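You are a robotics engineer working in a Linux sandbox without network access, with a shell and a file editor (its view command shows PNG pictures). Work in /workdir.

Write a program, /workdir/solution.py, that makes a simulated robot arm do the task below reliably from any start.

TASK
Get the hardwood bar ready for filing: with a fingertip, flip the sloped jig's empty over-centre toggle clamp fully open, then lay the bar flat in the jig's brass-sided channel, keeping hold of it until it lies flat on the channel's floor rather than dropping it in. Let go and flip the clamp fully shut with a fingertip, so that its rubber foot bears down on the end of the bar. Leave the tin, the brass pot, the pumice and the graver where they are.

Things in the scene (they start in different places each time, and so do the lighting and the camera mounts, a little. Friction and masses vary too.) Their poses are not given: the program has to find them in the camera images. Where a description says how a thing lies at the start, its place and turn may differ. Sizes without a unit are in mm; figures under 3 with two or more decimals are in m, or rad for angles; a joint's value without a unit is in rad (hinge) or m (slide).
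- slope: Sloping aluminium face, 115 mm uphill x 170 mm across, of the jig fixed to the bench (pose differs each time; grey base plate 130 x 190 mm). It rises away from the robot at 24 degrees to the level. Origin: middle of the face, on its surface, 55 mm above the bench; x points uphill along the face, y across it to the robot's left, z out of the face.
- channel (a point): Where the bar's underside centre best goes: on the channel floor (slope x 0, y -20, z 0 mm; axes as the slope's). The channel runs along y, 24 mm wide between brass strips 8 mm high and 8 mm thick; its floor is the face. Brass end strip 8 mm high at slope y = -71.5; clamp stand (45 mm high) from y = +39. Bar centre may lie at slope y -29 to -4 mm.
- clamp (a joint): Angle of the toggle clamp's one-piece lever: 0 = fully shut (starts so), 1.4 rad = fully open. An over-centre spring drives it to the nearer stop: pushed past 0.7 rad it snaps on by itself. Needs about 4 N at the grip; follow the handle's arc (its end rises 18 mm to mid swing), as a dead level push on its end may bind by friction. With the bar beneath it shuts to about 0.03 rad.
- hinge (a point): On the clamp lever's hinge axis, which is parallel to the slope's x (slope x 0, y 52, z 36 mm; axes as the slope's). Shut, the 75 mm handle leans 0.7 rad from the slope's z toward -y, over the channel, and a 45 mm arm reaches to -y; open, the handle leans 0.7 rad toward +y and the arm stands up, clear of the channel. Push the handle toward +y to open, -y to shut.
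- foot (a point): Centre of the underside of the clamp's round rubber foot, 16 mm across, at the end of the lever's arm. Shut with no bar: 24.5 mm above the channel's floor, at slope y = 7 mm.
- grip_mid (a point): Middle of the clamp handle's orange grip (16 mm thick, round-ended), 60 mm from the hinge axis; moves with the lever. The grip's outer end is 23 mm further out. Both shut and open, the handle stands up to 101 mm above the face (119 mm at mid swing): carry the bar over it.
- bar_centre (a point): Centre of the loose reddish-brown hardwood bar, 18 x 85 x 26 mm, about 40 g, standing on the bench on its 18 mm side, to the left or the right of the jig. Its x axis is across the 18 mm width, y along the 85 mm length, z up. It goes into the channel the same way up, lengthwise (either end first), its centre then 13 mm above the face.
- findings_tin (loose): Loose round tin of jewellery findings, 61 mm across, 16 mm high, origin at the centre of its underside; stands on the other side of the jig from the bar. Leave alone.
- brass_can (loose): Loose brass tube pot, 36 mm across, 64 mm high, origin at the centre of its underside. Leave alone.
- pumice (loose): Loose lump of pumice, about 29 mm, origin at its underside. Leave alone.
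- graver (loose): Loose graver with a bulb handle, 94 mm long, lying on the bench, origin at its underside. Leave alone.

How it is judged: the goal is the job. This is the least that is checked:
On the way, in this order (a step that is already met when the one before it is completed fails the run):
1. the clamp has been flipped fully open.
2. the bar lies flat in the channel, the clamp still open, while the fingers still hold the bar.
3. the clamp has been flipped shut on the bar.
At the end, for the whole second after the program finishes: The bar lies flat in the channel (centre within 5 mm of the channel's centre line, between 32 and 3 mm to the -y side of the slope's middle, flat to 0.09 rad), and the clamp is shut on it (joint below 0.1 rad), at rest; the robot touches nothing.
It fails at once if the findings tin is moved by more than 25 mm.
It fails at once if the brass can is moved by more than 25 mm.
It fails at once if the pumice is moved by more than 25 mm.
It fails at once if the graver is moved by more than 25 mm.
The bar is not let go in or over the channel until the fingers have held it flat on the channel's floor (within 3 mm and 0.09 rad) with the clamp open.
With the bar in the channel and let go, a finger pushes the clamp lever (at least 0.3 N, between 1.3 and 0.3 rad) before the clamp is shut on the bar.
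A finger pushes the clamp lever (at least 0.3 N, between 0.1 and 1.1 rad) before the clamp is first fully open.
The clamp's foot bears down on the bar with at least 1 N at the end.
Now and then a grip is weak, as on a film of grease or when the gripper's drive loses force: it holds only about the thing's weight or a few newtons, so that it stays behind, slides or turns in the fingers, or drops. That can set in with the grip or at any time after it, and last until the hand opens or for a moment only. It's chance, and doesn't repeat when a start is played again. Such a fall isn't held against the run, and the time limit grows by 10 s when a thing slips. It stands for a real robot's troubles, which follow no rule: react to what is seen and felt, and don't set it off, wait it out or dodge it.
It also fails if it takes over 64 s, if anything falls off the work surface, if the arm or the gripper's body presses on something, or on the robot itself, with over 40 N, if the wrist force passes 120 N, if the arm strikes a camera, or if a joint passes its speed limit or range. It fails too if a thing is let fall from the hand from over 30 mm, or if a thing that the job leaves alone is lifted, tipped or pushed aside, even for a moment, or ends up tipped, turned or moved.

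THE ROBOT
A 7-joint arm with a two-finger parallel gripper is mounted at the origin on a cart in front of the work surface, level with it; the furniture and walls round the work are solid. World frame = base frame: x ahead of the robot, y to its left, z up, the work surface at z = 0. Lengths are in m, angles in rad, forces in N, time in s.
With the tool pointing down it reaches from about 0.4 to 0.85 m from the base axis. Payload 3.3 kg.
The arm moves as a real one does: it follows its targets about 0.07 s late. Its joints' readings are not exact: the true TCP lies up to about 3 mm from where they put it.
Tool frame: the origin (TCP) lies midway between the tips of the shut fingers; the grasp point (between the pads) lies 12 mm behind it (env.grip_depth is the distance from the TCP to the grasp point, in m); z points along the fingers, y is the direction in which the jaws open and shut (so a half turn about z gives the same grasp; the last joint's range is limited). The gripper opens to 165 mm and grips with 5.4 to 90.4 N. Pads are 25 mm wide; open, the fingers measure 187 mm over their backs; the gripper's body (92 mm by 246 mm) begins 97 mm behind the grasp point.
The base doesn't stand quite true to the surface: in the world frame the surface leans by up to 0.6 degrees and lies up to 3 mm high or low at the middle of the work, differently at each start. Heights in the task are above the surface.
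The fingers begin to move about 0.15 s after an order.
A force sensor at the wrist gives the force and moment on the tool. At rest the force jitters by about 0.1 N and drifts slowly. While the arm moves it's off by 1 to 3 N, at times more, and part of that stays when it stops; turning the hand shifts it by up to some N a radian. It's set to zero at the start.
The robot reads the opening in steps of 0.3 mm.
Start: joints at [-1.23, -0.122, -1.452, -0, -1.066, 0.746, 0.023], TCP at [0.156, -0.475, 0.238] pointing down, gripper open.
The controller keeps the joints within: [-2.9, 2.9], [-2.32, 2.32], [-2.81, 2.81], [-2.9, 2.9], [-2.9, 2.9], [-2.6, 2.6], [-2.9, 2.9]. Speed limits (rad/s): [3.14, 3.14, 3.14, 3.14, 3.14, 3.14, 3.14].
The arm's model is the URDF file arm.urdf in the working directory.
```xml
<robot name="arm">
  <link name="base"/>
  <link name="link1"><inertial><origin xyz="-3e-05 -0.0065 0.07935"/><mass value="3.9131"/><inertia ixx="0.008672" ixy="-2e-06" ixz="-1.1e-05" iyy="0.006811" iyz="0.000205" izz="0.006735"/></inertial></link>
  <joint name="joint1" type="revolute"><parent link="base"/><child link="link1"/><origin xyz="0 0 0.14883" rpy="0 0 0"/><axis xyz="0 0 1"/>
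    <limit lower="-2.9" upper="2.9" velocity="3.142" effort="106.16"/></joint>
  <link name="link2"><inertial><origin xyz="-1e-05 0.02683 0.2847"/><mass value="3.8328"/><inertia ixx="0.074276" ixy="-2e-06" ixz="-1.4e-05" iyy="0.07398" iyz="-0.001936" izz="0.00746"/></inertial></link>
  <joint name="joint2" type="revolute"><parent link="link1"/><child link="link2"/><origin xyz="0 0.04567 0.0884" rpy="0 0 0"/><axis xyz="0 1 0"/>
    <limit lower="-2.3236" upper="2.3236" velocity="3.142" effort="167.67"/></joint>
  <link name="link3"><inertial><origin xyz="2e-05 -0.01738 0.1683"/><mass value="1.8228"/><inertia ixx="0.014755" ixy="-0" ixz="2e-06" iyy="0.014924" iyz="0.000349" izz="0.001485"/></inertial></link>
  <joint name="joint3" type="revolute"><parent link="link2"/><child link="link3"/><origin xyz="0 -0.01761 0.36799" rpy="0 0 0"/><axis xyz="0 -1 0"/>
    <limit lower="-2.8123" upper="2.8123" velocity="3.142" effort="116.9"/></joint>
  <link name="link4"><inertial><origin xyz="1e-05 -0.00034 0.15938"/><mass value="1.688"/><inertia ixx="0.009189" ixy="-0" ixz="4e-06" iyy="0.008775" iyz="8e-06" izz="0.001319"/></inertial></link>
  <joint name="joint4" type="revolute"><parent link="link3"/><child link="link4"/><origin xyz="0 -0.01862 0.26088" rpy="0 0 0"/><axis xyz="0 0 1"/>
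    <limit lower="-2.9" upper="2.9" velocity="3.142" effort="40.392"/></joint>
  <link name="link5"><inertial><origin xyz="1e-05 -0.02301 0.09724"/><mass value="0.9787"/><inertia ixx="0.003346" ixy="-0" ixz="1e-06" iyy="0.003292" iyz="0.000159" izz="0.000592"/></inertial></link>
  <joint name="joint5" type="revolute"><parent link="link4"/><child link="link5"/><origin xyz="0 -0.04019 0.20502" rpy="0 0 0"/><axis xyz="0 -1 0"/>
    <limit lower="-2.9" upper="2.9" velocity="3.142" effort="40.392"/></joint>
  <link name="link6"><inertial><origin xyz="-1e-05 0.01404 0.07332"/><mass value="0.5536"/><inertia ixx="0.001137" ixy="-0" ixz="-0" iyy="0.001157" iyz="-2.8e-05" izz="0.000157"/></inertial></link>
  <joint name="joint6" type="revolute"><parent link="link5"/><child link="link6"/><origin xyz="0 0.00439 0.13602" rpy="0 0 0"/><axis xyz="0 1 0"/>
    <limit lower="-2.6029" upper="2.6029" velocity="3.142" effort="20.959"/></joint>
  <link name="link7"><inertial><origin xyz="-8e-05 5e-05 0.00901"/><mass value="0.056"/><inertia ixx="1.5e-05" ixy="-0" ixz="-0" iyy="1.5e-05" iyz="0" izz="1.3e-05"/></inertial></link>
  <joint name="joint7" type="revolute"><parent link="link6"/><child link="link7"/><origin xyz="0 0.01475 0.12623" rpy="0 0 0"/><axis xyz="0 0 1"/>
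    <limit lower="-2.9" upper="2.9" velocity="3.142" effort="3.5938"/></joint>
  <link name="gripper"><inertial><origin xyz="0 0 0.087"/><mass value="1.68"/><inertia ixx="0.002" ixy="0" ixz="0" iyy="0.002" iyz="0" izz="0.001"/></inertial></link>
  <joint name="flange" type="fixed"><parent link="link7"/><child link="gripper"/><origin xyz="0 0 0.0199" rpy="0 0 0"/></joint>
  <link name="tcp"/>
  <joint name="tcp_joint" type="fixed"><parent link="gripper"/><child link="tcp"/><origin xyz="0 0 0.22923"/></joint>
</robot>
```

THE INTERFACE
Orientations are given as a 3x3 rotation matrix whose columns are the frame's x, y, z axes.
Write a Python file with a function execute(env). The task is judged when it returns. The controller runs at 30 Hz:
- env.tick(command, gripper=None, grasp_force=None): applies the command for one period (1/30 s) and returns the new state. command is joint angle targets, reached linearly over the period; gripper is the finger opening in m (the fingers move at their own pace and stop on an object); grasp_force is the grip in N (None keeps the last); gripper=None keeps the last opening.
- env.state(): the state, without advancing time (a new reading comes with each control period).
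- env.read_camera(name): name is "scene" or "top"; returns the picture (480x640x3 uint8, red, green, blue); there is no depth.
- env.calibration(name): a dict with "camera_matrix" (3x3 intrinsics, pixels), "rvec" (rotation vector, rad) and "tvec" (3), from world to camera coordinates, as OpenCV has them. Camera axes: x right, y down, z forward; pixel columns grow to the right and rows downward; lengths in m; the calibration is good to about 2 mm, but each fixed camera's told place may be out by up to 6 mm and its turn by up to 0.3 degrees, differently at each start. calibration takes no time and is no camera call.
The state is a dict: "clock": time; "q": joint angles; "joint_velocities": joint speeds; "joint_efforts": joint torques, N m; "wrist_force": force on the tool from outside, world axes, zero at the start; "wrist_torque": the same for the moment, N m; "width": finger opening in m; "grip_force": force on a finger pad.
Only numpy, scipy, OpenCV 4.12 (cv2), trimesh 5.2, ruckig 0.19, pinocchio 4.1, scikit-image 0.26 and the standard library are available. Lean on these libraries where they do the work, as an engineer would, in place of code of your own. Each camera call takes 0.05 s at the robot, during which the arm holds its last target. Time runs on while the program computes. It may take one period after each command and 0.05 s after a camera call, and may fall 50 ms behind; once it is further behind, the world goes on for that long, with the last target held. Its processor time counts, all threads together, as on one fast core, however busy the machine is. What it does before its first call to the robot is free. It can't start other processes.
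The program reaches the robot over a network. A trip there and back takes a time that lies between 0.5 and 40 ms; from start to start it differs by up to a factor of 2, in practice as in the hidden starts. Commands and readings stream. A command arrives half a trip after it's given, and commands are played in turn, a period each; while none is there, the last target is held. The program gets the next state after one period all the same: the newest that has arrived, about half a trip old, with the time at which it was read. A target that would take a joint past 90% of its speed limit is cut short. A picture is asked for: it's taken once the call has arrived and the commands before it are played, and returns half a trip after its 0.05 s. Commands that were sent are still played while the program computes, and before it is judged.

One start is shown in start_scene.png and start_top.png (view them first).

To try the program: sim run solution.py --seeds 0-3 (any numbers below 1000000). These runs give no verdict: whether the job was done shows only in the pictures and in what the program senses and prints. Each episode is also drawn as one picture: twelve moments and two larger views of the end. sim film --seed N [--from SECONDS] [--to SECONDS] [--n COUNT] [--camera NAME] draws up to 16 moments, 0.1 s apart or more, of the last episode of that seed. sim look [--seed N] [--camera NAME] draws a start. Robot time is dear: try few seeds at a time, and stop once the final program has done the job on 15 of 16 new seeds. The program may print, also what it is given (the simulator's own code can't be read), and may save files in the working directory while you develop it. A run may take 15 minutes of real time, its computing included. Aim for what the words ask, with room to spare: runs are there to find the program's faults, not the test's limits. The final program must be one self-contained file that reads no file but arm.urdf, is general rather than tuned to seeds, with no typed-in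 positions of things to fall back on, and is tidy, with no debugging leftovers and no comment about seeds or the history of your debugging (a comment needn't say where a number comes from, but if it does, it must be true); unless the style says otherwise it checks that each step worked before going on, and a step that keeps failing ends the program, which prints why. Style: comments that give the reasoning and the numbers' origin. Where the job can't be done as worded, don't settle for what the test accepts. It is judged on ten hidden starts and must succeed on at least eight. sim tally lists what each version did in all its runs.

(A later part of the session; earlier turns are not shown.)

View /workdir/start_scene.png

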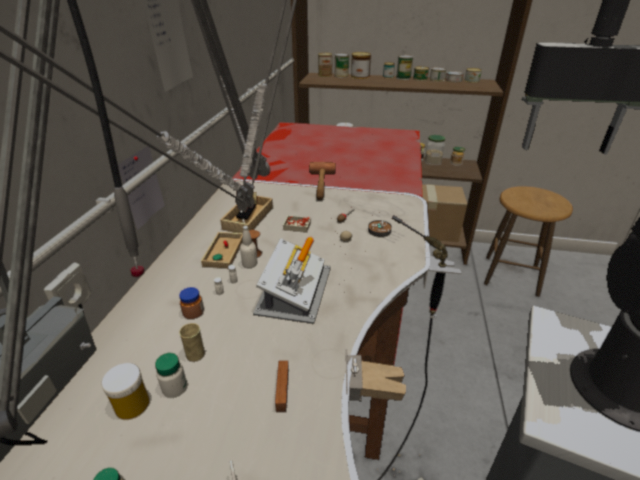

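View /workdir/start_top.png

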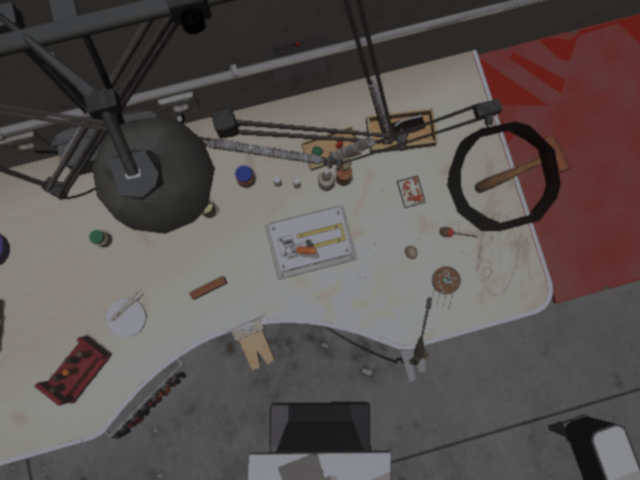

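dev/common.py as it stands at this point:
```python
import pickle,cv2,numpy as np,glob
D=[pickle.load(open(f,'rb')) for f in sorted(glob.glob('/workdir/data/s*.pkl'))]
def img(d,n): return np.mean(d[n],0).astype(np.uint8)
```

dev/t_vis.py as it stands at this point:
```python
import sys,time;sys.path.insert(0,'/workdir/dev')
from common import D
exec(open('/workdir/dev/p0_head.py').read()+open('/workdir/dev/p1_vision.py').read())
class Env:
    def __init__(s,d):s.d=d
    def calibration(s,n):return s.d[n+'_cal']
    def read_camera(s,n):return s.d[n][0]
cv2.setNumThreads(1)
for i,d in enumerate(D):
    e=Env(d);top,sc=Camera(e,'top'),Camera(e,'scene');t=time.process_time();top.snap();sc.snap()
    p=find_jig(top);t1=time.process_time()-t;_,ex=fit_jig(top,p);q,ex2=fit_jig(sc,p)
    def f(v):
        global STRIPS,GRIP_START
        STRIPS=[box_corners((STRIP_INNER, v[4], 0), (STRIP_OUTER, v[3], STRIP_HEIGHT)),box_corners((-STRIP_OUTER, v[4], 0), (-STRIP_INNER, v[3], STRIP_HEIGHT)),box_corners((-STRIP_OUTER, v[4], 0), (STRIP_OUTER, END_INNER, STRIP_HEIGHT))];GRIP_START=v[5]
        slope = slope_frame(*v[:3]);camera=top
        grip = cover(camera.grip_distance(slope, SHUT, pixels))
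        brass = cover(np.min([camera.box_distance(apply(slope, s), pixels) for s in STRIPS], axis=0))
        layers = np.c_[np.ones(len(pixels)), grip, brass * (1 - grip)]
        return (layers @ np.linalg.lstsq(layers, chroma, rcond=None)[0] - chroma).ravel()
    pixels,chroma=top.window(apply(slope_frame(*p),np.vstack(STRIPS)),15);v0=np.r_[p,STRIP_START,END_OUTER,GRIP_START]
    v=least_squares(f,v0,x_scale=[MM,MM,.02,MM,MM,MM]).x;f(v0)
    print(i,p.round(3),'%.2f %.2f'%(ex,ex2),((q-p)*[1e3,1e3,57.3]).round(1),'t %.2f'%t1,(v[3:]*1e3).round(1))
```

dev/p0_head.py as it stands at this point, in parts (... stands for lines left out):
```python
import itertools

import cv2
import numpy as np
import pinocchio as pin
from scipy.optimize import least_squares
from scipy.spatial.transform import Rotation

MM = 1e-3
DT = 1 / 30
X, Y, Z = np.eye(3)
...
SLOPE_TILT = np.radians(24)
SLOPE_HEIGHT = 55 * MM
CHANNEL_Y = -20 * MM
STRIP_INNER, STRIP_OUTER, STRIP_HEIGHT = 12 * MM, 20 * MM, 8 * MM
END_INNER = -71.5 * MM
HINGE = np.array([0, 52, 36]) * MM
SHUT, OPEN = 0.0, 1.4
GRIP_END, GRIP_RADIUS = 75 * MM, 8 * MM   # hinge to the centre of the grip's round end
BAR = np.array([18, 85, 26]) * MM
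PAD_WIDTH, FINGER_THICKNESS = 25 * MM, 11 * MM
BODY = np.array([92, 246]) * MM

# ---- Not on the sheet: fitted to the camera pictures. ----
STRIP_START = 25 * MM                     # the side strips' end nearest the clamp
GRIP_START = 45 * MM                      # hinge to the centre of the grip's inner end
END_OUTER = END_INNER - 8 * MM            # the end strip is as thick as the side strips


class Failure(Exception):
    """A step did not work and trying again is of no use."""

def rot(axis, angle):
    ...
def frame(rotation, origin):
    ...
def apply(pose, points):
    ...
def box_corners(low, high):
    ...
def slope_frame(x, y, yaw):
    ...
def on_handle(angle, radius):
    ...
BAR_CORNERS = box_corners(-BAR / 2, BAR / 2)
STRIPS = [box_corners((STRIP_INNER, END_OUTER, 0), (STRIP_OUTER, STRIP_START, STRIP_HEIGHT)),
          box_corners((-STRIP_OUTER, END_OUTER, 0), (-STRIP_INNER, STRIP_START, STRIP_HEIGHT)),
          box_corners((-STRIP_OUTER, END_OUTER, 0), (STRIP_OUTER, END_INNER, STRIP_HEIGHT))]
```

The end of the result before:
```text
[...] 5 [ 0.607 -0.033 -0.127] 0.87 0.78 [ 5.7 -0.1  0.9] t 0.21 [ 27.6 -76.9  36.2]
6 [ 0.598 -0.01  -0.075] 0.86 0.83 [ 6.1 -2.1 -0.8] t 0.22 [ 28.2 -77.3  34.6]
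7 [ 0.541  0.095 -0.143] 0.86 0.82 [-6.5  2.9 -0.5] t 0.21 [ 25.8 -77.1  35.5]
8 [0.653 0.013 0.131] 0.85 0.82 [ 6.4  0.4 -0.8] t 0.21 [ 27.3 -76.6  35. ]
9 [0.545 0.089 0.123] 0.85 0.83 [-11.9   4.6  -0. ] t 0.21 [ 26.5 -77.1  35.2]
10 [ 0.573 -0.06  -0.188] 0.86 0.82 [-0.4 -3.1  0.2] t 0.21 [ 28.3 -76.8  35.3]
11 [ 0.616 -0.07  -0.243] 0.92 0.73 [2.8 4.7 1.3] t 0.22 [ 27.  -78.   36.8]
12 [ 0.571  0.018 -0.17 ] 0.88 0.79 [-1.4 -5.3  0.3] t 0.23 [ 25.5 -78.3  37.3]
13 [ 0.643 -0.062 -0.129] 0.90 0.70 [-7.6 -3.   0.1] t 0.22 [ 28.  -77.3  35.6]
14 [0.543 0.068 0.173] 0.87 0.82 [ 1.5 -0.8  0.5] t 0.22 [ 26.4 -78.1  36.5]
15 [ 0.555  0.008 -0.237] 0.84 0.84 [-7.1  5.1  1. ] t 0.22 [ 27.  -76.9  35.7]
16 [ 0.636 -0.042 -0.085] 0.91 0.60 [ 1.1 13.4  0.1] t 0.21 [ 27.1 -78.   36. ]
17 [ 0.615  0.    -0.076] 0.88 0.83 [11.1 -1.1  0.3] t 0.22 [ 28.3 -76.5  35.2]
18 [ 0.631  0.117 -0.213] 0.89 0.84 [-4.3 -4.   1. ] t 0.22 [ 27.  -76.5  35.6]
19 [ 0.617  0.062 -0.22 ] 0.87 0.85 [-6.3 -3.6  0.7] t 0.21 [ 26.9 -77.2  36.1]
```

```bash
cd /workdir; sed -i 's/^STRIP_START = 25 \* MM  /STRIP_START = 27 * MM  /; s/^GRIP_START = 45/GRIP_START = 36/; s/^END_OUTER = .*/END_OUTER = -78 * MM                      # the end strip'"'"'s outer side/' dev/p0_head.py
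cat > dev/p2_bar.py <<'E'


def fit_bar(cameras, pose_of, guess, scale, slope, clamp):
    """Fit the parameters of pose_of to the pictures, leaving out the pixels of the orange grip.

    Returns the bar's pose and, per camera, the share of the redness there that it explains.
    """
    windows = []
    for camera in cameras:
        pixels, chroma = camera.window(apply(pose_of(guess), BAR_CORNERS), 8)
        keep = camera.grip_distance(slope, clamp, pixels) > 2
        red = np.clip((redness(chroma[keep]) - 0.05) / BAR_REDNESS, 0, 1)
        red *= yellowness(chroma[keep]) < 0.1
        windows.append((camera, pixels[keep], red))

    def misfits(p):
        corners = apply(pose_of(p), BAR_CORNERS)
        return [cover(camera.box_distance(corners, pixels)) - red for camera, pixels, red in windows]

    fit = least_squares(lambda p: np.concatenate(misfits(p)), guess, x_scale=scale, ftol=1e-3, max_nfev=20)
    return pose_of(fit.x), [1 - m @ m / (red @ red + 1) for m, (_, _, red) in zip(misfits(fit.x), windows)]
E
cat >> dev/p1_vision.py <<'E'
BAR_REDNESS=0.42
E
cat > dev/t_bar.py <<'E'
import sys,time;sys.path.insert(0,'/workdir/dev')
from common import D
exec(''.join(open('/workdir/dev/'+f).read() for f in('p0_head.py','p1_vision.py','p2_bar.py')))
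class Env:
    def __init__(s,d):s.d=d
    def calibration(s,n):return s.d[n+'_cal']
    def read_camera(s,n):return s.d[n][0]
cv2.setNumThreads(1)
for i,d in enumerate(D):
    e=Env(d);top,sc=Camera(e,'top'),Camera(e,'scene');top.snap();sc.snap()
    p=find_jig(top);q,_=fit_jig(sc,p);S=slope_frame(*p);sc.shift=sc.project(slope_frame(*q).translation)-sc.project(S.translation)
    t=time.process_time();cell=3*MM
    plan=top.plan_view(np.clip(redness(top.chroma),0,.5),.02,cell)
    out=[]
    for g in best_matches(plan,cell,[BAR_CORNERS],np.radians(np.arange(0,180,12)),.07,4):
        f=lambda v:frame(rot(Z,v[2]),[v[0],v[1],.013])
        B,ex=fit_bar([top,sc],f,g,[MM,MM,.02],S,SHUT);out.append((np.mean(ex),ex,B,g))
    print(i,'t%.2f'%(time.process_time()-t),[np.round(o[1],2).tolist() for o in out])
    _,_,B,g=max(out,key=lambda o:o[0]);B1,_=fit_bar([top],f,g,[MM,MM,.02],S,SHUT)
    H=apply(B.inverse()*S,[on_handle(OPEN,r) for r in np.linspace(0,.075,16)])+[0,0,.013]
    lo=np.array([-.123,-.046,.121]);hi=np.array([.123,.046,.3])
    cl=np.linalg.norm(np.maximum(0,np.maximum(lo-H,H-hi)),axis=1).min()-.008
    print('    bar',B.translation.round(3),round(np.degrees(np.arctan2(B.rotation[1,0],B.rotation[0,0]))),((B1.translation-B.translation)*1e3).round(1),'rel',apply(S.inverse(),B.translation).round(3),'clear %.0f'%(cl*1e3))
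E
OMP_NUM_THREADS=1 python dev/t_bar.py
```

```bash
cd /workdir; cat > dev/p3_arm.py <<'E'


# =============================== Arm ===============================

# Joints 5 and 6 are parallel, so one of them is spare. Holding joint 6 here lays the wrist
# nearly level, which keeps the arm under the lamps that hang over the bench.
WRIST_BEND = 1.2
FREE_JOINTS = [0, 1, 2, 3, 4, 6]
JOINT_MARGIN = 0.1
HALF_TURN = frame(rot(Z, np.pi), np.zeros(3))


def ramp(distance, speed, acceleration):
    """Distances covered at each control period of a jerk-limited move from rest to rest."""
    move = ruckig.InputParameter(1)
    move.target_position = [distance]
    move.max_velocity, move.max_acceleration, move.max_jerk = [speed], [acceleration], [8 * acceleration]
    path = ruckig.Trajectory(1)
    ruckig.Ruckig(1).calculate(move, path)
    return [path.at_time(min(t, path.duration))[0][0] for t in np.arange(DT, path.duration + DT, DT)]


class Arm:
    def __init__(self, env, model):
        self.env, self.model = env, model
        self.data = model.createData()
        self.tcp = model.getFrameId("tcp")
        self.state = env.state()
        self.q = np.array(self.state["q"])   # the last target sent

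    def forward(self, q):
        pin.framesForwardKinematics(self.model, self.data, q)
        return self.data.oMf[self.tcp].copy()

    def inverse(self, pose, q):
        """Joint angles for a tool pose, by Newton's method from q; None if out of reach."""
        q = q.copy()
        q[5] = WRIST_BEND
        for _ in range(60):
            now = self.forward(q)
            error = np.r_[pose.translation - now.translation, pin.log3(pose.rotation @ now.rotation.T)]
            if np.linalg.norm(error) < 1e-6:
                q[6] = (q[6] + np.pi) % (2 * np.pi) - np.pi
                return q if np.all(np.abs(q) < self.model.upperPositionLimit - JOINT_MARGIN) else None
            jacobian = pin.computeFrameJacobian(self.model, self.data, q, self.tcp, pin.LOCAL_WORLD_ALIGNED)
            step = np.linalg.lstsq(jacobian[:, FREE_JOINTS], error, rcond=1e-4)[0]
            q[FREE_JOINTS] += step * min(1, 0.4 / np.abs(step).max())
        return None

    @property
    def target(self):
        return self.forward(self.q)

    @property
    def measured(self):
        return self.forward(np.array(self.state["q"]))

    @property
    def force(self):
        return np.array(self.state["wrist_force"])

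    def tick(self, q=None, **gripper):
        if q is not None:
            self.q = q
        self.state = self.env.tick(self.q, **gripper)

    def command(self, pose):
        q = self.inverse(pose, self.q)
        if q is None or np.abs(q - self.q).max() > 3 * DT:
            raise Failure(f"the arm cannot follow the path at {pose.translation.round(3)}")
        self.tick(q)

    def wait(self, seconds):
        for _ in range(round(seconds / DT)):
            self.tick()

    def swing(self, q, speed=1.3):
        start, span = self.q, np.abs(q - self.q).max() + 1e-9
        for s in ramp(span, speed, 2.5 * speed):
            self.tick(start + (q - start) * s / span)

    def line(self, pose, speed=0.25):
        start = self.target
        shift, turn = pose.translation - start.translation, pin.log3(pose.rotation @ start.rotation.T)
        span = max(np.linalg.norm(shift), 0.2 * np.linalg.norm(turn)) + 1e-9
        for s in ramp(span, speed, 0.8):
            self.command(frame(pin.exp3(turn * s / span) @ start.rotation, start.translation + shift * s / span))
E
sed -i 's/^import pinocchio as pin/import pinocchio as pin\nimport ruckig/' dev/p0_head.py
cat > dev/x1.py <<'E'

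import pickle
def execute(env):
    model=pin.buildModelFromUrdf('arm.urdf');cv2.setNumThreads(1)
    arm=Arm(env,model);top,sc=Camera(env,'top'),Camera(env,'scene');top.snap();sc.snap()
    p=find_jig(top);q,_=fit_jig(sc,p);S=slope_frame(*(.6*p+.4*q));print(p,q,env.state()['clock'])
    log=[];t0=arm.tick
    def tick(*a,**k):
        t0(*a,**k);log.append(np.r_[arm.state['clock'],apply(S.inverse(),arm.target.translation)*1e3,apply(S.inverse(),arm.measured.translation)*1e3,S.rotation.T@arm.force,arm.state['width']*1e3])
    arm.tick=tick
    Rt=np.array([[0,1,0],[1,0,0],[0,0,-1.]])
    at=lambda x,y,z:S*frame(Rt,np.array([x,y,z])*MM)
    arm.tick(gripper=.068)
    arm.swing(arm.inverse(at(0,-45,140),arm.q));print(arm.q)
    arm.line(at(0,-45,20));arm.wait(.3)
    def probe(d,v,far,thr=5):
        d=np.array(d,float);w=S.rotation@d;s=arm.target;f0=arm.force
        for k in range(int(far/v/DT)):
            arm.command(frame(s.rotation,s.translation+w*v*DT*(k+1)))
            if (f0-arm.force)@w>thr:break
        arm.wait(.4);s=arm.target
        for k in range(15): arm.command(frame(s.rotation,s.translation-w*.004*(k+1)/15))
        arm.wait(.2)
    probe([0,0,-1],.015,.035);s=arm.target;arm.line(frame(s.rotation,s.translation+S.rotation[:,2]*.001))
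    probe([1,0,0],.015,.03);probe([-1,0,0],.015,.04)
    z=apply(S.inverse(),arm.target.translation)*1e3
    arm.line(at(z[0]+10,-45,140))
    arm.tick(gripper=0)
    # gentle touch on the torch neck, to learn whether it is solid
    P=frame(Rt,[.468,-.238,.19]);arm.swing(arm.inverse(P,arm.q));arm.line(frame(Rt,[.468,-.238,.10]));arm.wait(.3)
    S0=S;S=frame(np.eye(3),[0,0,0]);probe([0,0,-1],.02,.06)
    im=env.read_camera('scene');cv2.imwrite('/workdir/pics/x.png',cv2.resize(im[100:340,240:560,::-1],None,fx=3,fy=3))
    np.save('/workdir/data/log.npy',log)
E
cat dev/p0_head.py dev/p1_vision.py dev/p2_bar.py dev/p3_arm.py dev/x1.py > dev/exp.py; sim run dev/exp.py --seeds 5; python -c "
import numpy as np;np.set_printoptions(precision=2,suppress=True,linewidth=200,threshold=100000)
L=np.load('data/log.npy');print(L[::2])"
```

```text
0 t0.14 [[0.8, 0.42], [0.52, 0.43], [0.44, 1.0], [0.46, 0.37]]
    bar [0.387 0.516 0.013] 133 [0. 0. 0.] rel [-0.359  0.513  0.114] clear 393
1 t0.14 [[0.82, 0.79], [0.43, 0.46], [0.56, 0.38], [0.45, 1.0]]
    bar [ 0.593 -0.284  0.013] 38 [ 0.3 -0.5  0. ] rel [-0.064 -0.235 -0.018] clear 194
2 t0.12 [[0.55, 0.43], [0.77, 0.84], [0.34, 0.2], [0.59, 0.32]]
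    bar [ 0.488 -0.234  0.013] 37 [-0.8  0.4  0. ] rel [-0.072 -0.252 -0.014] clear 176
3 t0.14 [[0.8, 0.78], [0.66, 0.36], [0.44, 1.0], [0.36, 0.35]]
    bar [ 0.618 -0.257  0.013] 59 [-2.3  0.9  0. ] rel [-0.017 -0.173 -0.038] clear 103
4 t0.14 [[0.55, 0.41], [0.83, 0.44], [0.58, 0.39], [0.43, 1.0]]
    bar [0.378 0.515 0.013] 131 [0. 0. 0.] rel [-0.352  0.51   0.111] clear 387
5 t0.14 [[0.55, 0.41], [0.84, 0.87], [0.29, 0.19], [0.27, 0.3]]
    bar [0.534 0.172 0.013] 137 [-0.1  1.   0. ] rel [-0.105  0.197  0.001] clear -8
6 t0.13 [[0.51, 0.73], [0.44, 1.0], [0.38, 0.35], [0.49, 0.32]]
    bar [0.379 0.513 0.013] 130 [0. 0. 0.] rel [-0.25   0.507  0.065] clear 322
7 t0.14 [[0.89, 0.21], [0.51, 0.4], [0.46, 0.36], [0.43, 1.0]]
    bar [0.381 0.514 0.013] 132 [0. 0. 0.] rel [-0.213  0.395  0.049] clear 204
8 t0.16 [[0.85, 0.45], [0.43, 1.0], [0.49, 0.37], [0.37, 0.34]]
    bar [0.381 0.512 0.013] 131 [0. 0. 0.] rel [-0.202  0.533  0.044] clear 325
9 t0.15 [[0.83, 0.9], [0.51, 0.46], [0.33, 0.2], [0.43, 1.0]]
    bar [0.615 0.254 0.013] 42 [0.8 0.1 0. ] rel [ 0.065  0.155 -0.075] clear 6
10 t0.14 [[0.53, 0.4], [0.54, 0.05], [0.6, 0.37], [0.44, 1.0]]
    bar [0.382 0.518 0.013] 133 [0. 0. 0.] rel [-0.285  0.534  0.081] clear 364
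11 t0.15 [[0.83, 0.91], [0.53, 0.43], [0.43, 1.0], [0.52, 0.34]]
    bar [0.476 0.271 0.013] 1 [-0.8 -0.2  0. ] rel [-0.215  0.3    0.05 ] clear 184
12 t0.14 [[0.53, 0.43], [0.44, 0.26], [0.85, -1.74], [0.41, 1.0]]
    bar [0.383 0.517 0.013] 130 [0. 0. 0.] rel [-0.261  0.463  0.07 ] clear 290
13 t0.14 [[0.51, 0.42], [0.4, 0.79], [0.58, 0.37], [0.48, 1.0]]
    bar [0.386 0.518 0.013] 136 [0. 0. 0.] rel [-0.316  0.544  0.095] clear 390
14 t0.14 [[0.84, 0.07], [0.55, 0.42], [0.3, 0.16], [0.28, 0.31]]
    bar [ 0.534 -0.559  0.013] 93 [-2.1  0.4  0. ] rel [-0.125 -0.615  0.01 ] clear 544
15 t0.14 [[0.51, 0.42], [0.14, 0.87], [0.46, 1.0], [0.41, 0.34]]
    bar [0.376 0.521 0.013] 135 [0. 0. 0.] rel [-0.283  0.46   0.08 ] clear 301
16 t0.15 [[0.86, 0.86], [0.57, 0.28], [0.37, 0.37], [0.43, 1.0]]
    bar [ 0.628 -0.23   0.013] 23 [-0.1  1.1  0. ] rel [-0.01  -0.187 -0.042] clear 172
17 t0.15 [[0.51, 0.43], [0.07, 0.9], [0.49, 0.36], [0.46, 1.0]]
    bar [0.374 0.52  0.013] 136 [0. 0. 0.] rel [-0.271  0.503  0.075] clear 329
18 t0.15 [[0.86, 0.4], [0.47, 0.44], [0.42, 1.0], [0.61, 0.29]]
    bar [0.384 0.517 0.013] 133 [0. 0. 0.] rel [-0.313  0.342  0.094] clear 242
19 t0.14 [[0.4, 0.46], [0.48, 0.31], [0.5, 0.89], [0.44, 1.0]]
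    bar [0.381 0.522 0.013] 135 [0. 0. 0.] rel [-0.318  0.401  0.096] clear 281
```

```text
seed 5: ran (17.72 s, 0.11 s of it while the program computed)
  peaks (forces smoothed over 0.04 s; joint_speed as a share of its limit): {'wrist_N': 18.45, 'joint_speed': 0.43}
  printed:
    [ 0.60697656 -0.03452298 -0.11745765] [ 0.61313501 -0.03595582 -0.11039252] 0.225
    [-1.11056843e-01 -5.78592234e-01 -2.20541773e+00 -1.63490627e-03
      1.04108942e-01  1.20000000e+00  1.57480960e+00]
seed 5 drawn, picture: /workdir/pics/film_23_5.png
1 run
[[   0.26 -290.69 -487.33  327.43 -290.7  -487.32  327.43   -0.03   -0.16   -0.19  165.25]
 [   0.33 -290.3  -487.22  327.19 -290.7  -487.22  327.18   -0.04   -0.42    0.2   165.25]
 [   0.39 -287.55 -486.42  325.51 -290.58 -486.99  326.63    0.36    0.12    0.8   164.91]
 [   0.46 -280.64 -484.31  321.29 -290.64 -486.64  325.47   -1.97   -0.83    0.94  154.56]
 [   0.53 -269.35 -480.5   314.41 -284.67 -484.34  321.59   -2.1    -0.23    1.09  138.69]
 [   0.59 -253.75 -474.49  304.96 -272.88 -480.59  314.54   -1.36   -1.09    0.41  121.44]
 [   0.66 -233.99 -465.57  293.04 -257.9  -475.06  305.43   -0.95   -1.64    0.36  103.84]
 [   0.72 -210.72 -453.1   279.07 -238.66 -466.72  293.82   -1.27   -2.35    1.27   86.25]
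 [   0.79 -186.15 -437.42  264.38 -215.91 -454.96  280.16    0.     -0.08   -0.32   72.8 ]
 [   0.86 -162.23 -419.38  250.1  -191.56 -439.82  265.61    1.02    0.41   -1.95   69.34]
 [   0.93 -139.38 -399.19  236.45 -167.41 -421.96  251.2     0.22   -0.81    2.6    68.31]
 [   0.99 -117.79 -376.97  223.48 -143.97 -401.57  237.24   -1.59    1.09    3.58   67.97]
 [   1.06  -97.59 -352.81  211.27 -121.48 -378.66  223.84   -2.49    0.81    1.18   67.97]
 [   1.12  -78.95 -326.86  199.86 -101.02 -354.47  211.49    0.18   -0.65    2.75   67.97]
 [   1.19  -62.01 -299.25  189.31  -82.21 -328.59  199.95   -0.65    0.93    2.23   67.97]
 [   1.26  -46.89 -270.14  179.65  -65.12 -301.14  189.31   -1.06    0.35    1.35   67.97]
 [   1.32  -33.72 -239.71  170.93  -49.86 -272.18  179.56   -0.22    1.75   -0.12   67.97]
 [   1.39  -22.59 -208.11  163.19  -36.53 -241.87  170.75    2.17   -2.7    -0.3    67.97]
 [   1.46  -13.59 -175.56  156.43  -25.23 -210.41  162.9     2.77   -1.09   -1.02   67.97]
 [   1.52   -6.92 -142.88  150.8   -16.08 -178.01  156.06    0.27   -0.71   -1.31   67.97]
 [   1.59   -2.76 -112.96  146.57   -9.35 -145.57  150.33    1.01    2.81   -0.56   67.97]
 [   1.66   -0.69  -88.2   143.7    -5.24 -115.48  145.91    0.5     3.47   -0.93   67.97]
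 [   1.73    0.07  -69.06  141.86   -3.25  -89.99  142.8     0.73    1.08    0.08   67.97]
 [   1.79    0.17  -55.61  140.76   -2.56  -69.99  140.78   -0.99   -0.85   -0.04   67.97]
 [   1.86    0.07  -47.89  140.2    -2.52  -55.7   139.56    0.12    1.81   -0.25   67.97]
 [   1.93    0.01  -45.24  140.02   -2.67  -47.17  138.92   -0.45    2.1    -0.33   67.97]
 [   1.99   -0.    -45.    140.     -2.26  -44.    138.86    0.02    0.75   -0.12   67.97]
 [   2.06   -0.    -45.    139.68   -1.44  -43.8   139.18    0.37    0.01   -0.17   67.97]
 [   2.12   -0.    -45.    137.47   -0.69  -44.02  139.29   -0.22    0.06    0.15   67.97]
 [   2.19   -0.    -45.    131.92    0.47  -44.13  138.25   -0.17   -0.01    1.42   67.97]
 [   2.26   -0.    -45.    122.81    1.23  -44.24  133.7    -0.42   -0.27    1.67   67.97]
 [   2.33   -0.    -45.    110.15    1.31  -44.36  125.09   -1.08   -1.06    1.08   67.97]
 [   2.39   -0.    -45.     94.63    1.29  -44.41  112.9    -1.12   -1.25    1.86   67.97]
 [   2.46   -0.    -45.     78.02    1.08  -44.44   97.8    -0.58   -1.46    2.06   67.97]
 [   2.52   -0.    -45.     61.52    0.61  -44.46   81.19   -0.08   -1.14   -0.54   67.97]
 [   2.59   -0.    -45.     46.53    0.09  -44.47   64.5     0.74   -0.05    0.72   67.97]
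 [   2.66   -0.    -45.     34.71   -0.58  -44.5    49.13    0.55    0.41   -1.06   67.97]
 [   2.73   -0.    -45.     26.44   -1.25  -44.52   36.59   -0.17    0.46   -1.01   67.97]
 [   2.79   -0.    -45.     21.73   -1.62  -44.54   27.61    0.6     0.07   -1.27   67.97]
 [   2.86   -0.    -45.     20.14   -1.68  -44.57   22.31   -0.83   -0.03   -1.37   67.97]
 [   2.92   -0.    -45.     20.     -1.19  -44.63   20.33    0.63   -0.19   -0.88   67.97]
 [   2.99   -0.    -45.     20.     -0.62  -44.71   20.08    0.46   -0.23   -0.11   67.97]
 [   3.06   -0.    -45.     20.     -0.39  -44.78   20.13    0.25   -0.15   -0.15   67.97]
 [   3.12   -0.    -45.     20.     -0.38  -44.84   20.14   -0.04   -0.13   -0.23   67.97]
 [   3.19   -0.    -45.     20.     -0.38  -44.89   20.14   -0.04   -0.35   -0.26   67.97]
 [   3.26   -0.    -45.     19.5    -0.38  -44.94   20.13   -0.28   -0.18    0.2    67.97]
 [   3.33   -0.    -45.     18.5    -0.27  -44.96   19.68   -0.11   -0.31    0.55   67.97]
 [   3.39   -0.    -45.     17.5    -0.25  -44.99   18.78   -0.12   -0.4    -0.11   67.97]
 [   3.46   -0.    -45.     16.5    -0.08  -45.     17.79   -0.81   -0.38   -0.28   67.97]
 [   3.52   -0.    -45.     15.5     0.08  -45.01   16.81   -0.38    0.06   -0.64   67.97]
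 [   3.59   -0.    -45.     14.5     0.24  -45.01   15.84   -0.61   -0.09   -0.06   67.97]
 [   3.66   -0.    -45.     13.5     0.4   -45.01   14.9    -0.48   -0.06   -0.42   67.97]
 [   3.73   -0.    -45.     12.5     0.56  -45.01   13.96    0.17    0.1    -0.25   67.97]
 [   3.79   -0.    -45.     11.5     0.58  -45.01   12.95    0.16   -0.79   -0.36   67.97]
 [   3.86   -0.    -45.     10.5     0.41  -45.     11.85   -0.     -0.46   -0.2    67.97]
 [   3.92   -0.    -45.      9.5     0.26  -45.     10.77   -0.53   -0.34   -0.13   67.97]
 [   3.99   -0.    -45.      8.5     0.16  -45.      9.71   -0.05   -0.1     0.29   67.97]
 [   4.06   -0.    -45.      7.5     0.09  -44.99    8.67    0.33   -0.14    0.39   67.97]
 [   4.12   -0.    -45.      6.5     0.05  -44.99    7.64   -0.25   -0.13    0.02   67.97]
 [   4.19   -0.    -45.      5.5     0.02  -44.99    6.63   -0.22   -0.24    0.15   67.97]
 [   4.26   -0.    -45.      4.5     0.    -44.99    5.62    0.15    0.43    0.     67.97]
 [   4.33   -0.    -45.      3.5    -0.01  -44.98    4.62    0.14   -0.09    0.14   67.97]
 [   4.39   -0.    -45.      2.5     0.03  -44.98    3.61    0.31   -0.14    0.41   67.97]
 [   4.46   -0.    -45.      1.5     0.03  -44.98    2.61    0.29    0.77    0.42   67.97]
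 [   4.53   -0.    -45.      0.5     0.03  -44.99    1.61   -0.1    -0.19    0.34   67.97]
 [   4.59   -0.    -45.     -0.5     0.04  -44.99    0.63   -1.01   -0.63    5.55   67.97]
 [   4.66   -0.    -45.     -0.5     0.1   -45.15    0.53   -6.96   -0.07   19.94   67.97]
 [   4.72   -0.    -45.     -0.5     0.11  -45.15    0.55   -6.72   -0.42   17.35   67.97]
 [   4.79   -0.    -45.     -0.5     0.12  -45.15    0.56   -6.56   -0.42   16.78   67.97]
 [   4.86   -0.    -45.     -0.5     0.11  -45.15    0.55   -6.51   -0.24   16.98   67.97]
 [   4.92   -0.    -45.     -0.5     0.11  -45.14    0.56   -6.72   -0.31   17.04   67.97]
 [   4.99   -0.    -45.     -0.5     0.11  -45.14    0.55   -6.71   -0.38   16.94   67.97]
 [   5.06   -0.    -45.      0.03    0.11  -45.14    0.55   -6.6    -0.27   17.13   67.97]
 [   5.12   -0.    -45.      0.57    0.12  -45.15    0.57   -6.28   -0.29   15.74   67.97]
 [   5.19   -0.    -45.      1.1     0.12  -45.14    0.62   -4.46   -0.31    9.72   67.97]
 [   5.26   -0.    -45.      1.63    0.1   -45.14    0.69   -1.06   -0.43    3.23   67.97]
 [   5.33   -0.    -45.      2.17    0.12  -45.12    0.77    0.51   -0.15   -0.45   67.97]
 [   5.39   -0.    -45.      2.7     0.04  -45.11    1.15    0.15    0.12   -0.87   67.97]
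 [   5.46   -0.    -45.      3.23   -0.18  -45.12    1.7    -0.08    0.16   -0.97   67.97]
 [   5.53   -0.    -45.      3.5    -0.25  -45.12    2.36    0.01   -0.39   -0.55   67.97]
 [   5.59   -0.    -45.      3.5    -0.17  -45.13    2.85    0.29   -0.39   -0.63   67.97]
 [   5.66   -0.    -45.      3.5    -0.15  -45.13    3.05   -0.06   -0.65   -0.65   67.97]
 [   5.72   -0.    -45.      3.54   -0.12  -45.12    3.18    0.25   -0.32   -0.65   67.97]
 [   5.79   -0.    -45.      4.17   -0.16  -45.13    3.34    0.21   -0.67   -0.59   67.97]
 [   5.86   -0.    -45.      4.5    -0.19  -45.13    3.84    0.2    -0.55    0.2    67.97]
 [   5.92    0.5   -45.      4.5    -0.09  -45.13    4.25   -0.04   -0.24    0.01   67.97]
 [   5.99    1.5   -45.      4.5    -0.36  -45.13    4.17    0.01   -0.06   -0.24   67.97]
 [   6.06    2.5   -45.      4.5    -0.18  -45.13    4.09    0.04   -0.1    -0.6    67.97]
 [   6.12    3.5   -45.      4.5     1.    -45.13    4.26   -0.29    0.17   -0.43   67.97]
 [   6.19    4.5   -45.      4.5     2.51  -45.12    4.49   -0.31   -0.61   -0.16   67.97]
 [   6.26    5.5   -45.      4.5     3.91  -45.12    4.61   -0.29    0.08   -0.51   67.97]
 [   6.33    6.5   -45.      4.5     5.15  -45.12    4.64   -0.61   -0.06    0.14   67.97]
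 [   6.39    7.5   -45.      4.5     6.28  -45.12    4.62   -0.34    0.2    -0.24   67.97]
 [   6.46    8.5   -45.      4.5     7.35  -45.11    4.58   -0.01    0.34   -0.51   67.97]
 [   6.53    9.5   -45.      4.5     8.39  -45.11    4.53    0.2     0.01   -0.65   67.97]
 [   6.59   10.5   -45.      4.5     9.42  -45.11    4.5    -0.18   -0.05   -0.13   67.97]
 [   6.66   11.5   -45.      4.5    10.43  -45.11    4.48    0.85   -0.35   -0.31   67.97]
 [   6.72   12.5   -45.      4.5    11.45  -45.1     4.47    0.09   -0.78    0.27   67.97]
 [   6.79   13.5   -45.      4.5    12.46  -45.1     4.47   -0.22   -0.48   -0.46   67.97]
 [   6.86   14.5   -45.      4.5    13.47  -45.1     4.47   -0.39    0.24   -0.69   67.97]
 [   6.92   15.5   -45.      4.5    14.08  -45.08    4.38   -1.95    0.17    0.66   67.97]
 [   6.99   16.5   -45.      4.5    14.12  -45.05    4.1    -3.02    0.68    1.42   67.97]
 [   7.06   17.5   -45.      4.5    14.15  -45.06    3.87   -4.63   -0.13    2.89   67.97]
 [   7.12   18.    -45.      4.5    14.16  -45.07    3.64   -5.95   -0.62    4.06   67.97]
 [   7.19   18.    -45.      4.5    14.16  -45.07    3.49   -6.     -0.4     4.06   67.97]
 [   7.26   18.    -45.      4.5    14.16  -45.07    3.43   -6.12   -0.62    3.85   67.97]
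 [   7.33   18.    -45.      4.5    14.16  -45.07    3.42   -6.01   -0.54    4.04   67.97]
 [   7.39   18.    -45.      4.5    14.16  -45.07    3.43   -6.2    -0.55    3.75   67.97]
 [   7.46   18.    -45.      4.5    14.16  -45.07    3.43   -6.14   -0.56    3.91   67.97]
 [   7.53   17.73  -45.      4.5    14.16  -45.07    3.43   -6.16   -0.61    4.1    67.97]
 [   7.59   17.2   -45.      4.5    14.16  -45.07    3.43   -6.13   -0.57    3.98   67.97]
 [   7.66   16.67  -45.      4.5    14.16  -45.07    3.43   -6.08   -0.6     3.99   67.97]
 [   7.72   16.13  -45.      4.5    14.17  -45.07    3.47   -6.17   -0.7     1.17   67.97]
 [   7.79   15.6   -45.      4.5    14.12  -45.07    3.52   -3.81   -0.68   -0.62   67.97]
 [   7.86   15.07  -45.      4.5    14.09  -45.09    3.59   -2.66   -0.76   -2.19   67.97]
 [   7.92   14.53  -45.      4.5    14.09  -45.08    3.78   -2.47   -0.61   -1.87   67.97]
 [   7.99   14.    -45.      4.5    14.09  -45.07    4.04   -2.     -0.29   -1.77   67.97]
 [   8.06   14.    -45.      4.5    14.08  -45.06    4.29   -1.78    0.1    -1.34   67.97]
 [   8.12   14.    -45.      4.5    14.09  -45.06    4.45   -1.98   -0.08   -1.42   67.97]
 [   8.19   14.    -45.      4.5    14.09  -45.05    4.52   -1.91   -0.17   -1.22   67.97]
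 [   8.26   13.    -45.      4.5    14.08  -45.05    4.59   -1.53    0.31   -1.15   67.97]
 [   8.32   12.    -45.      4.5    14.05  -45.04    4.85   -0.6     0.24   -0.42   67.97]
 [   8.39   11.    -45.      4.5    13.95  -45.05    5.21    0.36   -0.13   -0.48   67.97]
 [   8.46   10.    -45.      4.5    13.13  -45.05    5.35    0.06    0.48   -0.51   67.97]
 [   8.53    9.    -45.      4.5    11.8   -45.05    5.21   -0.08   -0.04   -0.37   67.97]
 [   8.59    8.    -45.      4.5    10.45  -45.05    5.02    0.12    0.72   -0.27   67.97]
 [   8.66    7.    -45.      4.5     9.19  -45.05    4.87    0.04    0.14   -0.13   67.97]
 [   8.72    6.    -45.      4.5     8.01  -45.06    4.75    0.54   -0.04   -0.57   67.97]
 [   8.79    5.    -45.      4.5     6.89  -45.06    4.67    0.26   -0.09    0.01   67.97]
 [   8.86    4.    -45.      4.5     5.8   -45.06    4.61   -0.1    -0.3    -0.05   67.97]
 [   8.93    3.    -45.      4.5     4.72  -45.06    4.58    0.24   -0.09   -0.     67.97]
 [   8.99    2.    -45.      4.5     3.54  -45.07    4.55   -0.11   -0.42    0.09   67.97]
 [   9.06    1.    -45.      4.5     2.41  -45.07    4.53   -0.11    0.11    0.08   67.97]
 [   9.12   -0.    -45.      4.5     1.33  -45.07    4.52    0.08    0.78    0.29   67.97]
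 [   9.19   -1.    -45.      4.5     0.27  -45.07    4.51    0.44   -0.03    0.1    67.97]
 [   9.26   -2.    -45.      4.5    -0.78  -45.08    4.51    0.22   -0.13    0.12   67.97]
 [   9.32   -3.    -45.      4.5    -1.81  -45.08    4.51    0.68    0.24    0.32   67.97]
 [   9.39   -4.    -45.      4.5    -2.82  -45.08    4.51   -0.05   -0.12   -0.12   67.97]
 [   9.46   -5.    -45.      4.5    -3.84  -45.09    4.51   -0.15    0.19   -0.13   67.97]
 [   9.53   -6.    -45.      4.5    -4.86  -45.09    4.51   -0.03   -0.46   -0.29   67.97]
 [   9.59   -7.    -45.      4.5    -5.86  -45.09    4.51   -0.02   -0.35    0.5    67.97]
 [   9.66   -8.    -45.      4.5    -6.87  -45.09    4.51    0.43   -0.16    0.25   67.97]
 [   9.72   -9.    -45.      4.5    -7.88  -45.09    4.51    0.61    0.32   -0.45   67.97]
 [   9.79  -10.    -45.      4.5    -8.87  -45.09    4.51    0.56   -0.18   -0.34   67.97]
 [   9.86  -11.    -45.      4.5    -9.88  -45.1     4.51    0.28    0.03    0.07   67.97]
 [   9.93  -12.    -45.      4.5   -10.89  -45.1     4.51    0.27    0.23   -0.19   67.97]
 [   9.99  -13.    -45.      4.5   -11.89  -45.1     4.51    0.19   -0.21   -0.4    67.97]
 [  10.06  -14.    -45.      4.5   -12.89  -45.11    4.51    0.38   -0.39   -0.24   67.97]
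 [  10.12  -15.    -45.      4.5   -13.87  -45.11    4.51   -0.28    0.08   -0.41   67.97]
 [  10.19  -16.    -45.      4.5   -13.94  -45.13    4.83    3.32   -0.35   -2.24   67.97]
 [  10.26  -16.    -45.      4.5   -13.97  -45.1     5.09    3.93   -0.25   -3.15   67.97]
 [  10.32  -16.    -45.      4.5   -13.98  -45.09    5.16    4.71    0.16   -3.4    67.97]
 [  10.39  -16.    -45.      4.5   -13.98  -45.07    5.16    4.78   -0.14   -3.34   67.97]
 [  10.46  -16.    -45.      4.5   -13.98  -45.07    5.16    4.68   -0.27   -3.38   67.97]
 [  10.53  -16.    -45.      4.5   -13.98  -45.07    5.16    4.67   -0.29   -3.24   67.97]
 [  10.59  -16.    -45.      4.5   -13.98  -45.07    5.16    4.65   -0.15   -3.41   67.97]
 [  10.66  -15.47  -45.      4.5   -13.98  -45.07    5.16    4.74   -0.29   -3.52   67.97]
 [  10.72  -14.93  -45.      4.5   -13.98  -45.07    5.16    4.75   -0.18   -3.37   67.97]
 [  10.79  -14.4   -45.      4.5   -13.98  -45.07    5.12    4.69   -0.06   -1.18   67.97]
 [  10.86  -13.87  -45.      4.5   -13.93  -45.06    5.04    2.11    0.31    1.23   67.97]
 [  10.93  -13.33  -45.      4.5   -13.89  -45.07    4.84    1.2    -0.1     1.06   67.97]
 [  10.99  -12.8   -45.      4.5   -13.87  -45.07    4.59    1.16   -0.13    0.6    67.97]
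 [  11.06  -12.27  -45.      4.5   -13.84  -45.07    4.32    1.     -0.17    0.25   67.97]
 [  11.12  -12.    -45.      4.5   -13.8   -45.07    4.06    0.2    -0.09   -0.59   67.97]
 [  11.19  -12.    -45.      4.5   -13.64  -45.07    3.93    0.2     0.05   -0.52   67.97]
 [  11.26  -12.    -45.      4.5   -13.4   -45.03    3.97    0.06   -0.01   -0.33   67.97]
 [  11.32  -12.    -45.      4.54  -13.15  -44.99    4.06    0.33   -0.12   -0.48   67.97]
 [  11.39  -11.92  -45.      5.56  -13.    -44.97    4.18    0.28    0.12   -0.46   67.97]
 [  11.46  -11.64  -45.      9.35  -13.72  -44.97    4.53   -0.18   -0.31   -1.02   67.97]
 [  11.53  -11.1   -45.     16.66  -13.94  -44.98    7.61   -0.31    0.46   -1.76   67.97]
 [  11.59  -10.3   -45.     27.52  -13.88  -45.     14.26    0.52    1.32   -1.77   67.97]
 [  11.66   -9.25  -45.     41.76  -13.09  -45.03   24.6     0.06    0.45   -0.86   67.97]
 [  11.72   -8.05  -45.     58.    -11.8   -45.03   38.31   -0.92   -0.16   -1.27   67.97]
 [  11.79   -6.83  -45.     74.62  -10.    -45.01   54.36   -0.75   -0.91    0.04   67.97]
 [  11.86   -5.6   -45.     91.23   -8.13  -44.99   71.23    0.2    -1.94    0.47   67.97]
 [  11.93   -4.43  -45.    107.09   -6.51  -44.98   88.06    0.39   -0.57   -0.16   67.97]
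 [  11.99   -3.44  -45.    120.44   -4.9   -44.98  104.16    0.91    0.53   -0.24   67.97]
 [  12.06   -2.72  -45.    130.29   -3.33  -44.97  118.16    0.42    1.04    0.69   67.97]
 [  12.12   -2.25  -45.    136.59   -2.21  -44.97  128.82    1.38    0.55    1.5    67.97]
 [  12.19   -2.04  -45.    139.44   -1.62  -44.97  135.78    0.99   -0.37    1.83   67.97]
 [  12.26   -2.    -45.    140.     -1.63  -44.98  139.08    0.41   -0.03    1.2    67.97]
 [  12.32   -2.    -45.    140.     -2.21  -44.99  139.71   -0.56   -0.24    0.57   67.97]
 [  12.39   -2.04  -45.47  140.02   -2.73  -44.99  139.56   -0.05   -0.3    -0.29   67.97]
 [  12.46   -2.36  -48.75  140.2    -3.05  -45.18  139.72   -0.4     1.05   -0.63   67.62]
 [  12.53   -3.25  -56.97  140.7    -3.31  -47.99  140.2    -0.49    0.9    -0.67   57.27]
 [  12.59   -5.01  -70.39  141.7    -4.09  -55.39  140.83   -0.2     1.72   -0.31   41.4 ]
 [  12.66   -8.09  -88.88  143.48   -5.64  -67.9   141.89    0.5     0.98   -1.59   24.15]
 [  12.72  -12.97 -111.86  146.37   -8.34  -85.5   143.7     0.8     2.14   -0.8     7.93]
 [  12.79  -19.68 -136.87  150.41  -12.5  -107.6   146.55    2.      0.61   -0.09    2.07]
 [  12.86  -27.6  -161.07  155.29  -18.23 -132.21  150.49    1.23    1.12   -1.48    0.34]
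 [  12.93  -35.62 -181.9   160.33  -25.36 -156.6   155.18    1.4    -1.21   -1.25    0.34]
 [  12.99  -42.52 -197.77  164.73  -33.29 -179.29  160.13   -1.35   -0.43   -0.29    0.34]
 [  13.06  -47.73 -208.77  168.09  -40.85 -197.78  164.68   -0.31   -2.88    0.51    0.34]
 [  13.12  -50.92 -215.16  170.17  -46.29 -208.7   167.87   -0.73   -1.41   -0.91    0.34]
 [  13.19  -52.12 -217.49  170.95  -49.96 -215.92  170.03   -0.68   -1.45   -0.77    0.34]
 [  13.26  -52.25 -217.75  171.04  -51.44 -218.97  170.89   -0.51   -1.02   -0.49    0.34]
 [  13.32  -52.38 -217.75  170.75  -51.5  -219.36  170.93    0.7    -0.45   -0.73    0.34]
 [  13.39  -53.28 -217.75  168.73  -51.4  -218.93  170.82    0.25   -0.55   -0.47    0.34]
 [  13.46  -55.54 -217.75  163.66  -51.66 -218.33  170.18    1.31    0.12    1.78    0.34]
 [  13.53  -59.25 -217.75  155.33  -53.35 -217.59  165.52    1.14   -0.84    1.54    0.34]
 [  13.59  -64.33 -217.75  143.92  -56.71 -217.18  157.14    0.74    0.23    1.81    0.34]
 [  13.66  -70.22 -217.75  130.68  -61.66 -217.18  146.16    0.55   -0.99    0.56    0.34]
 [  13.72  -76.16 -217.75  117.35  -67.59 -217.07  133.4     1.86   -0.81   -0.26    0.34]
 [  13.79  -81.37 -217.75  105.65  -73.93 -216.9   120.11   -0.03   -0.53   -0.37    0.34]
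 [  13.86  -85.23 -217.75   96.97  -79.8  -216.73  108.12   -0.11   -0.35   -0.59    0.34]
 [  13.93  -87.65 -217.75   91.53  -84.39 -216.59   98.87    0.16    0.27   -0.86    0.34]
 [  13.99  -88.68 -217.75   89.22  -87.21 -216.55   92.83    0.34   -0.48   -1.09    0.34]
 [  14.06  -88.86 -217.75   88.82  -88.36 -216.59   89.92   -0.36   -0.55   -1.48    0.34]
 [  14.12  -88.86 -217.75   88.82  -88.24 -216.74   89.16   -0.13    0.04   -0.17    0.34]
 [  14.19  -88.86 -217.75   88.82  -87.78 -216.9    89.09    0.38    0.11    0.04    0.34]
 [  14.26  -88.86 -217.75   88.82  -87.57 -217.05   89.03    0.52   -0.04   -0.46    0.34]
 [  14.32  -88.86 -217.75   88.82  -87.67 -217.19   89.03    0.6    -0.11   -0.36    0.34]
 [  14.39  -88.86 -217.75   88.82  -87.96 -217.29   89.01    0.37   -0.19   -0.56    0.34]
 [  14.46  468.   -238.     98.67  468.61 -237.73  100.33    0.37   -0.23    0.29    0.34]
 [  14.53  468.   -238.     97.33  468.52 -237.85   99.3     0.34   -0.08    0.49    0.34]
 [  14.59  468.   -238.     96.    468.29 -237.87   97.79    0.53   -0.06   -0.27    0.34]
 [  14.66  468.   -238.     94.67  468.13 -237.88   96.28    0.42   -0.03    0.2     0.34]
 [  14.72  468.   -238.     93.33  468.06 -237.91   94.85    0.58    0.02    0.52    0.34]
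 [  14.79  468.   -238.     92.    468.04 -237.93   93.47    0.24   -0.74    0.1     0.34]
 [  14.86  468.   -238.     90.67  468.03 -237.95   92.12    0.61   -0.28    0.36    0.34]
 [  14.93  468.   -238.     89.33  468.03 -237.96   90.78    0.6    -0.73    0.23    0.34]
 [  14.99  468.   -238.     88.    468.   -237.94   89.45    0.42    0.05    0.31    0.34]
 [  15.06  468.   -238.     86.67  467.99 -237.94   88.12    0.17    0.27    0.07    0.34]
 [  15.12  468.   -238.     85.33  468.   -237.94   86.79    0.11   -0.43   -0.08    0.34]
 [  15.19  468.   -238.     84.    468.   -237.94   85.46   -0.51    0.02    0.26    0.34]
 [  15.26  468.   -238.     82.67  468.08 -237.97   84.6    -0.04    0.34    4.9     0.34]
 [  15.32  468.   -238.     82.67  468.17 -238.01   84.42   -1.32    1.28    8.34    0.34]
 [  15.39  468.   -238.     82.67  468.19 -238.02   84.41   -1.35    1.3     8.19    0.34]
 [  15.46  468.   -238.     82.67  468.19 -238.02   84.42   -1.45    1.31    8.16    0.34]
 [  15.53  468.   -238.     82.67  468.19 -238.02   84.42   -1.57    1.41    8.12    0.34]
 [  15.59  468.   -238.     82.67  468.19 -238.02   84.42   -1.36    1.21    8.11    0.34]
 [  15.66  468.   -238.     82.67  468.19 -238.02   84.42   -1.36    1.39    8.01    0.34]
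 [  15.72  468.   -238.     83.2   468.19 -238.02   84.42   -1.45    1.33    8.18    0.34]
 [  15.79  468.   -238.     83.73  468.19 -238.02   84.42   -1.41    1.46    8.08    0.34]
 [  15.86  468.   -238.     84.27  468.19 -238.02   84.42   -1.28    1.3     8.08    0.34]
 [  15.93  468.   -238.     84.8   468.15 -238.     84.41   -0.7     0.92    8.46    0.34]
 [  15.99  468.   -238.     85.33  468.1  -237.97   84.42    0.28    0.29    7.71    0.34]
 [  16.06  468.   -238.     85.87  468.09 -237.97   84.48    0.26    0.18    6.61    0.34]
 [  16.12  468.   -238.     86.4   468.09 -237.97   84.54    0.36    0.27    5.59    0.34]
 [  16.19  468.   -238.     86.67  468.08 -237.97   84.6     0.3     0.04    4.21    0.34]
 [  16.26  468.   -238.     86.67  468.08 -237.97   84.65    0.52   -0.05    3.39    0.34]
 [  16.32  468.   -238.     86.67  468.05 -237.96   84.72    0.81   -0.3     2.42    0.34]]
```

View /workdir/pics/film_23_5.png

View /workdir/pics/x.png

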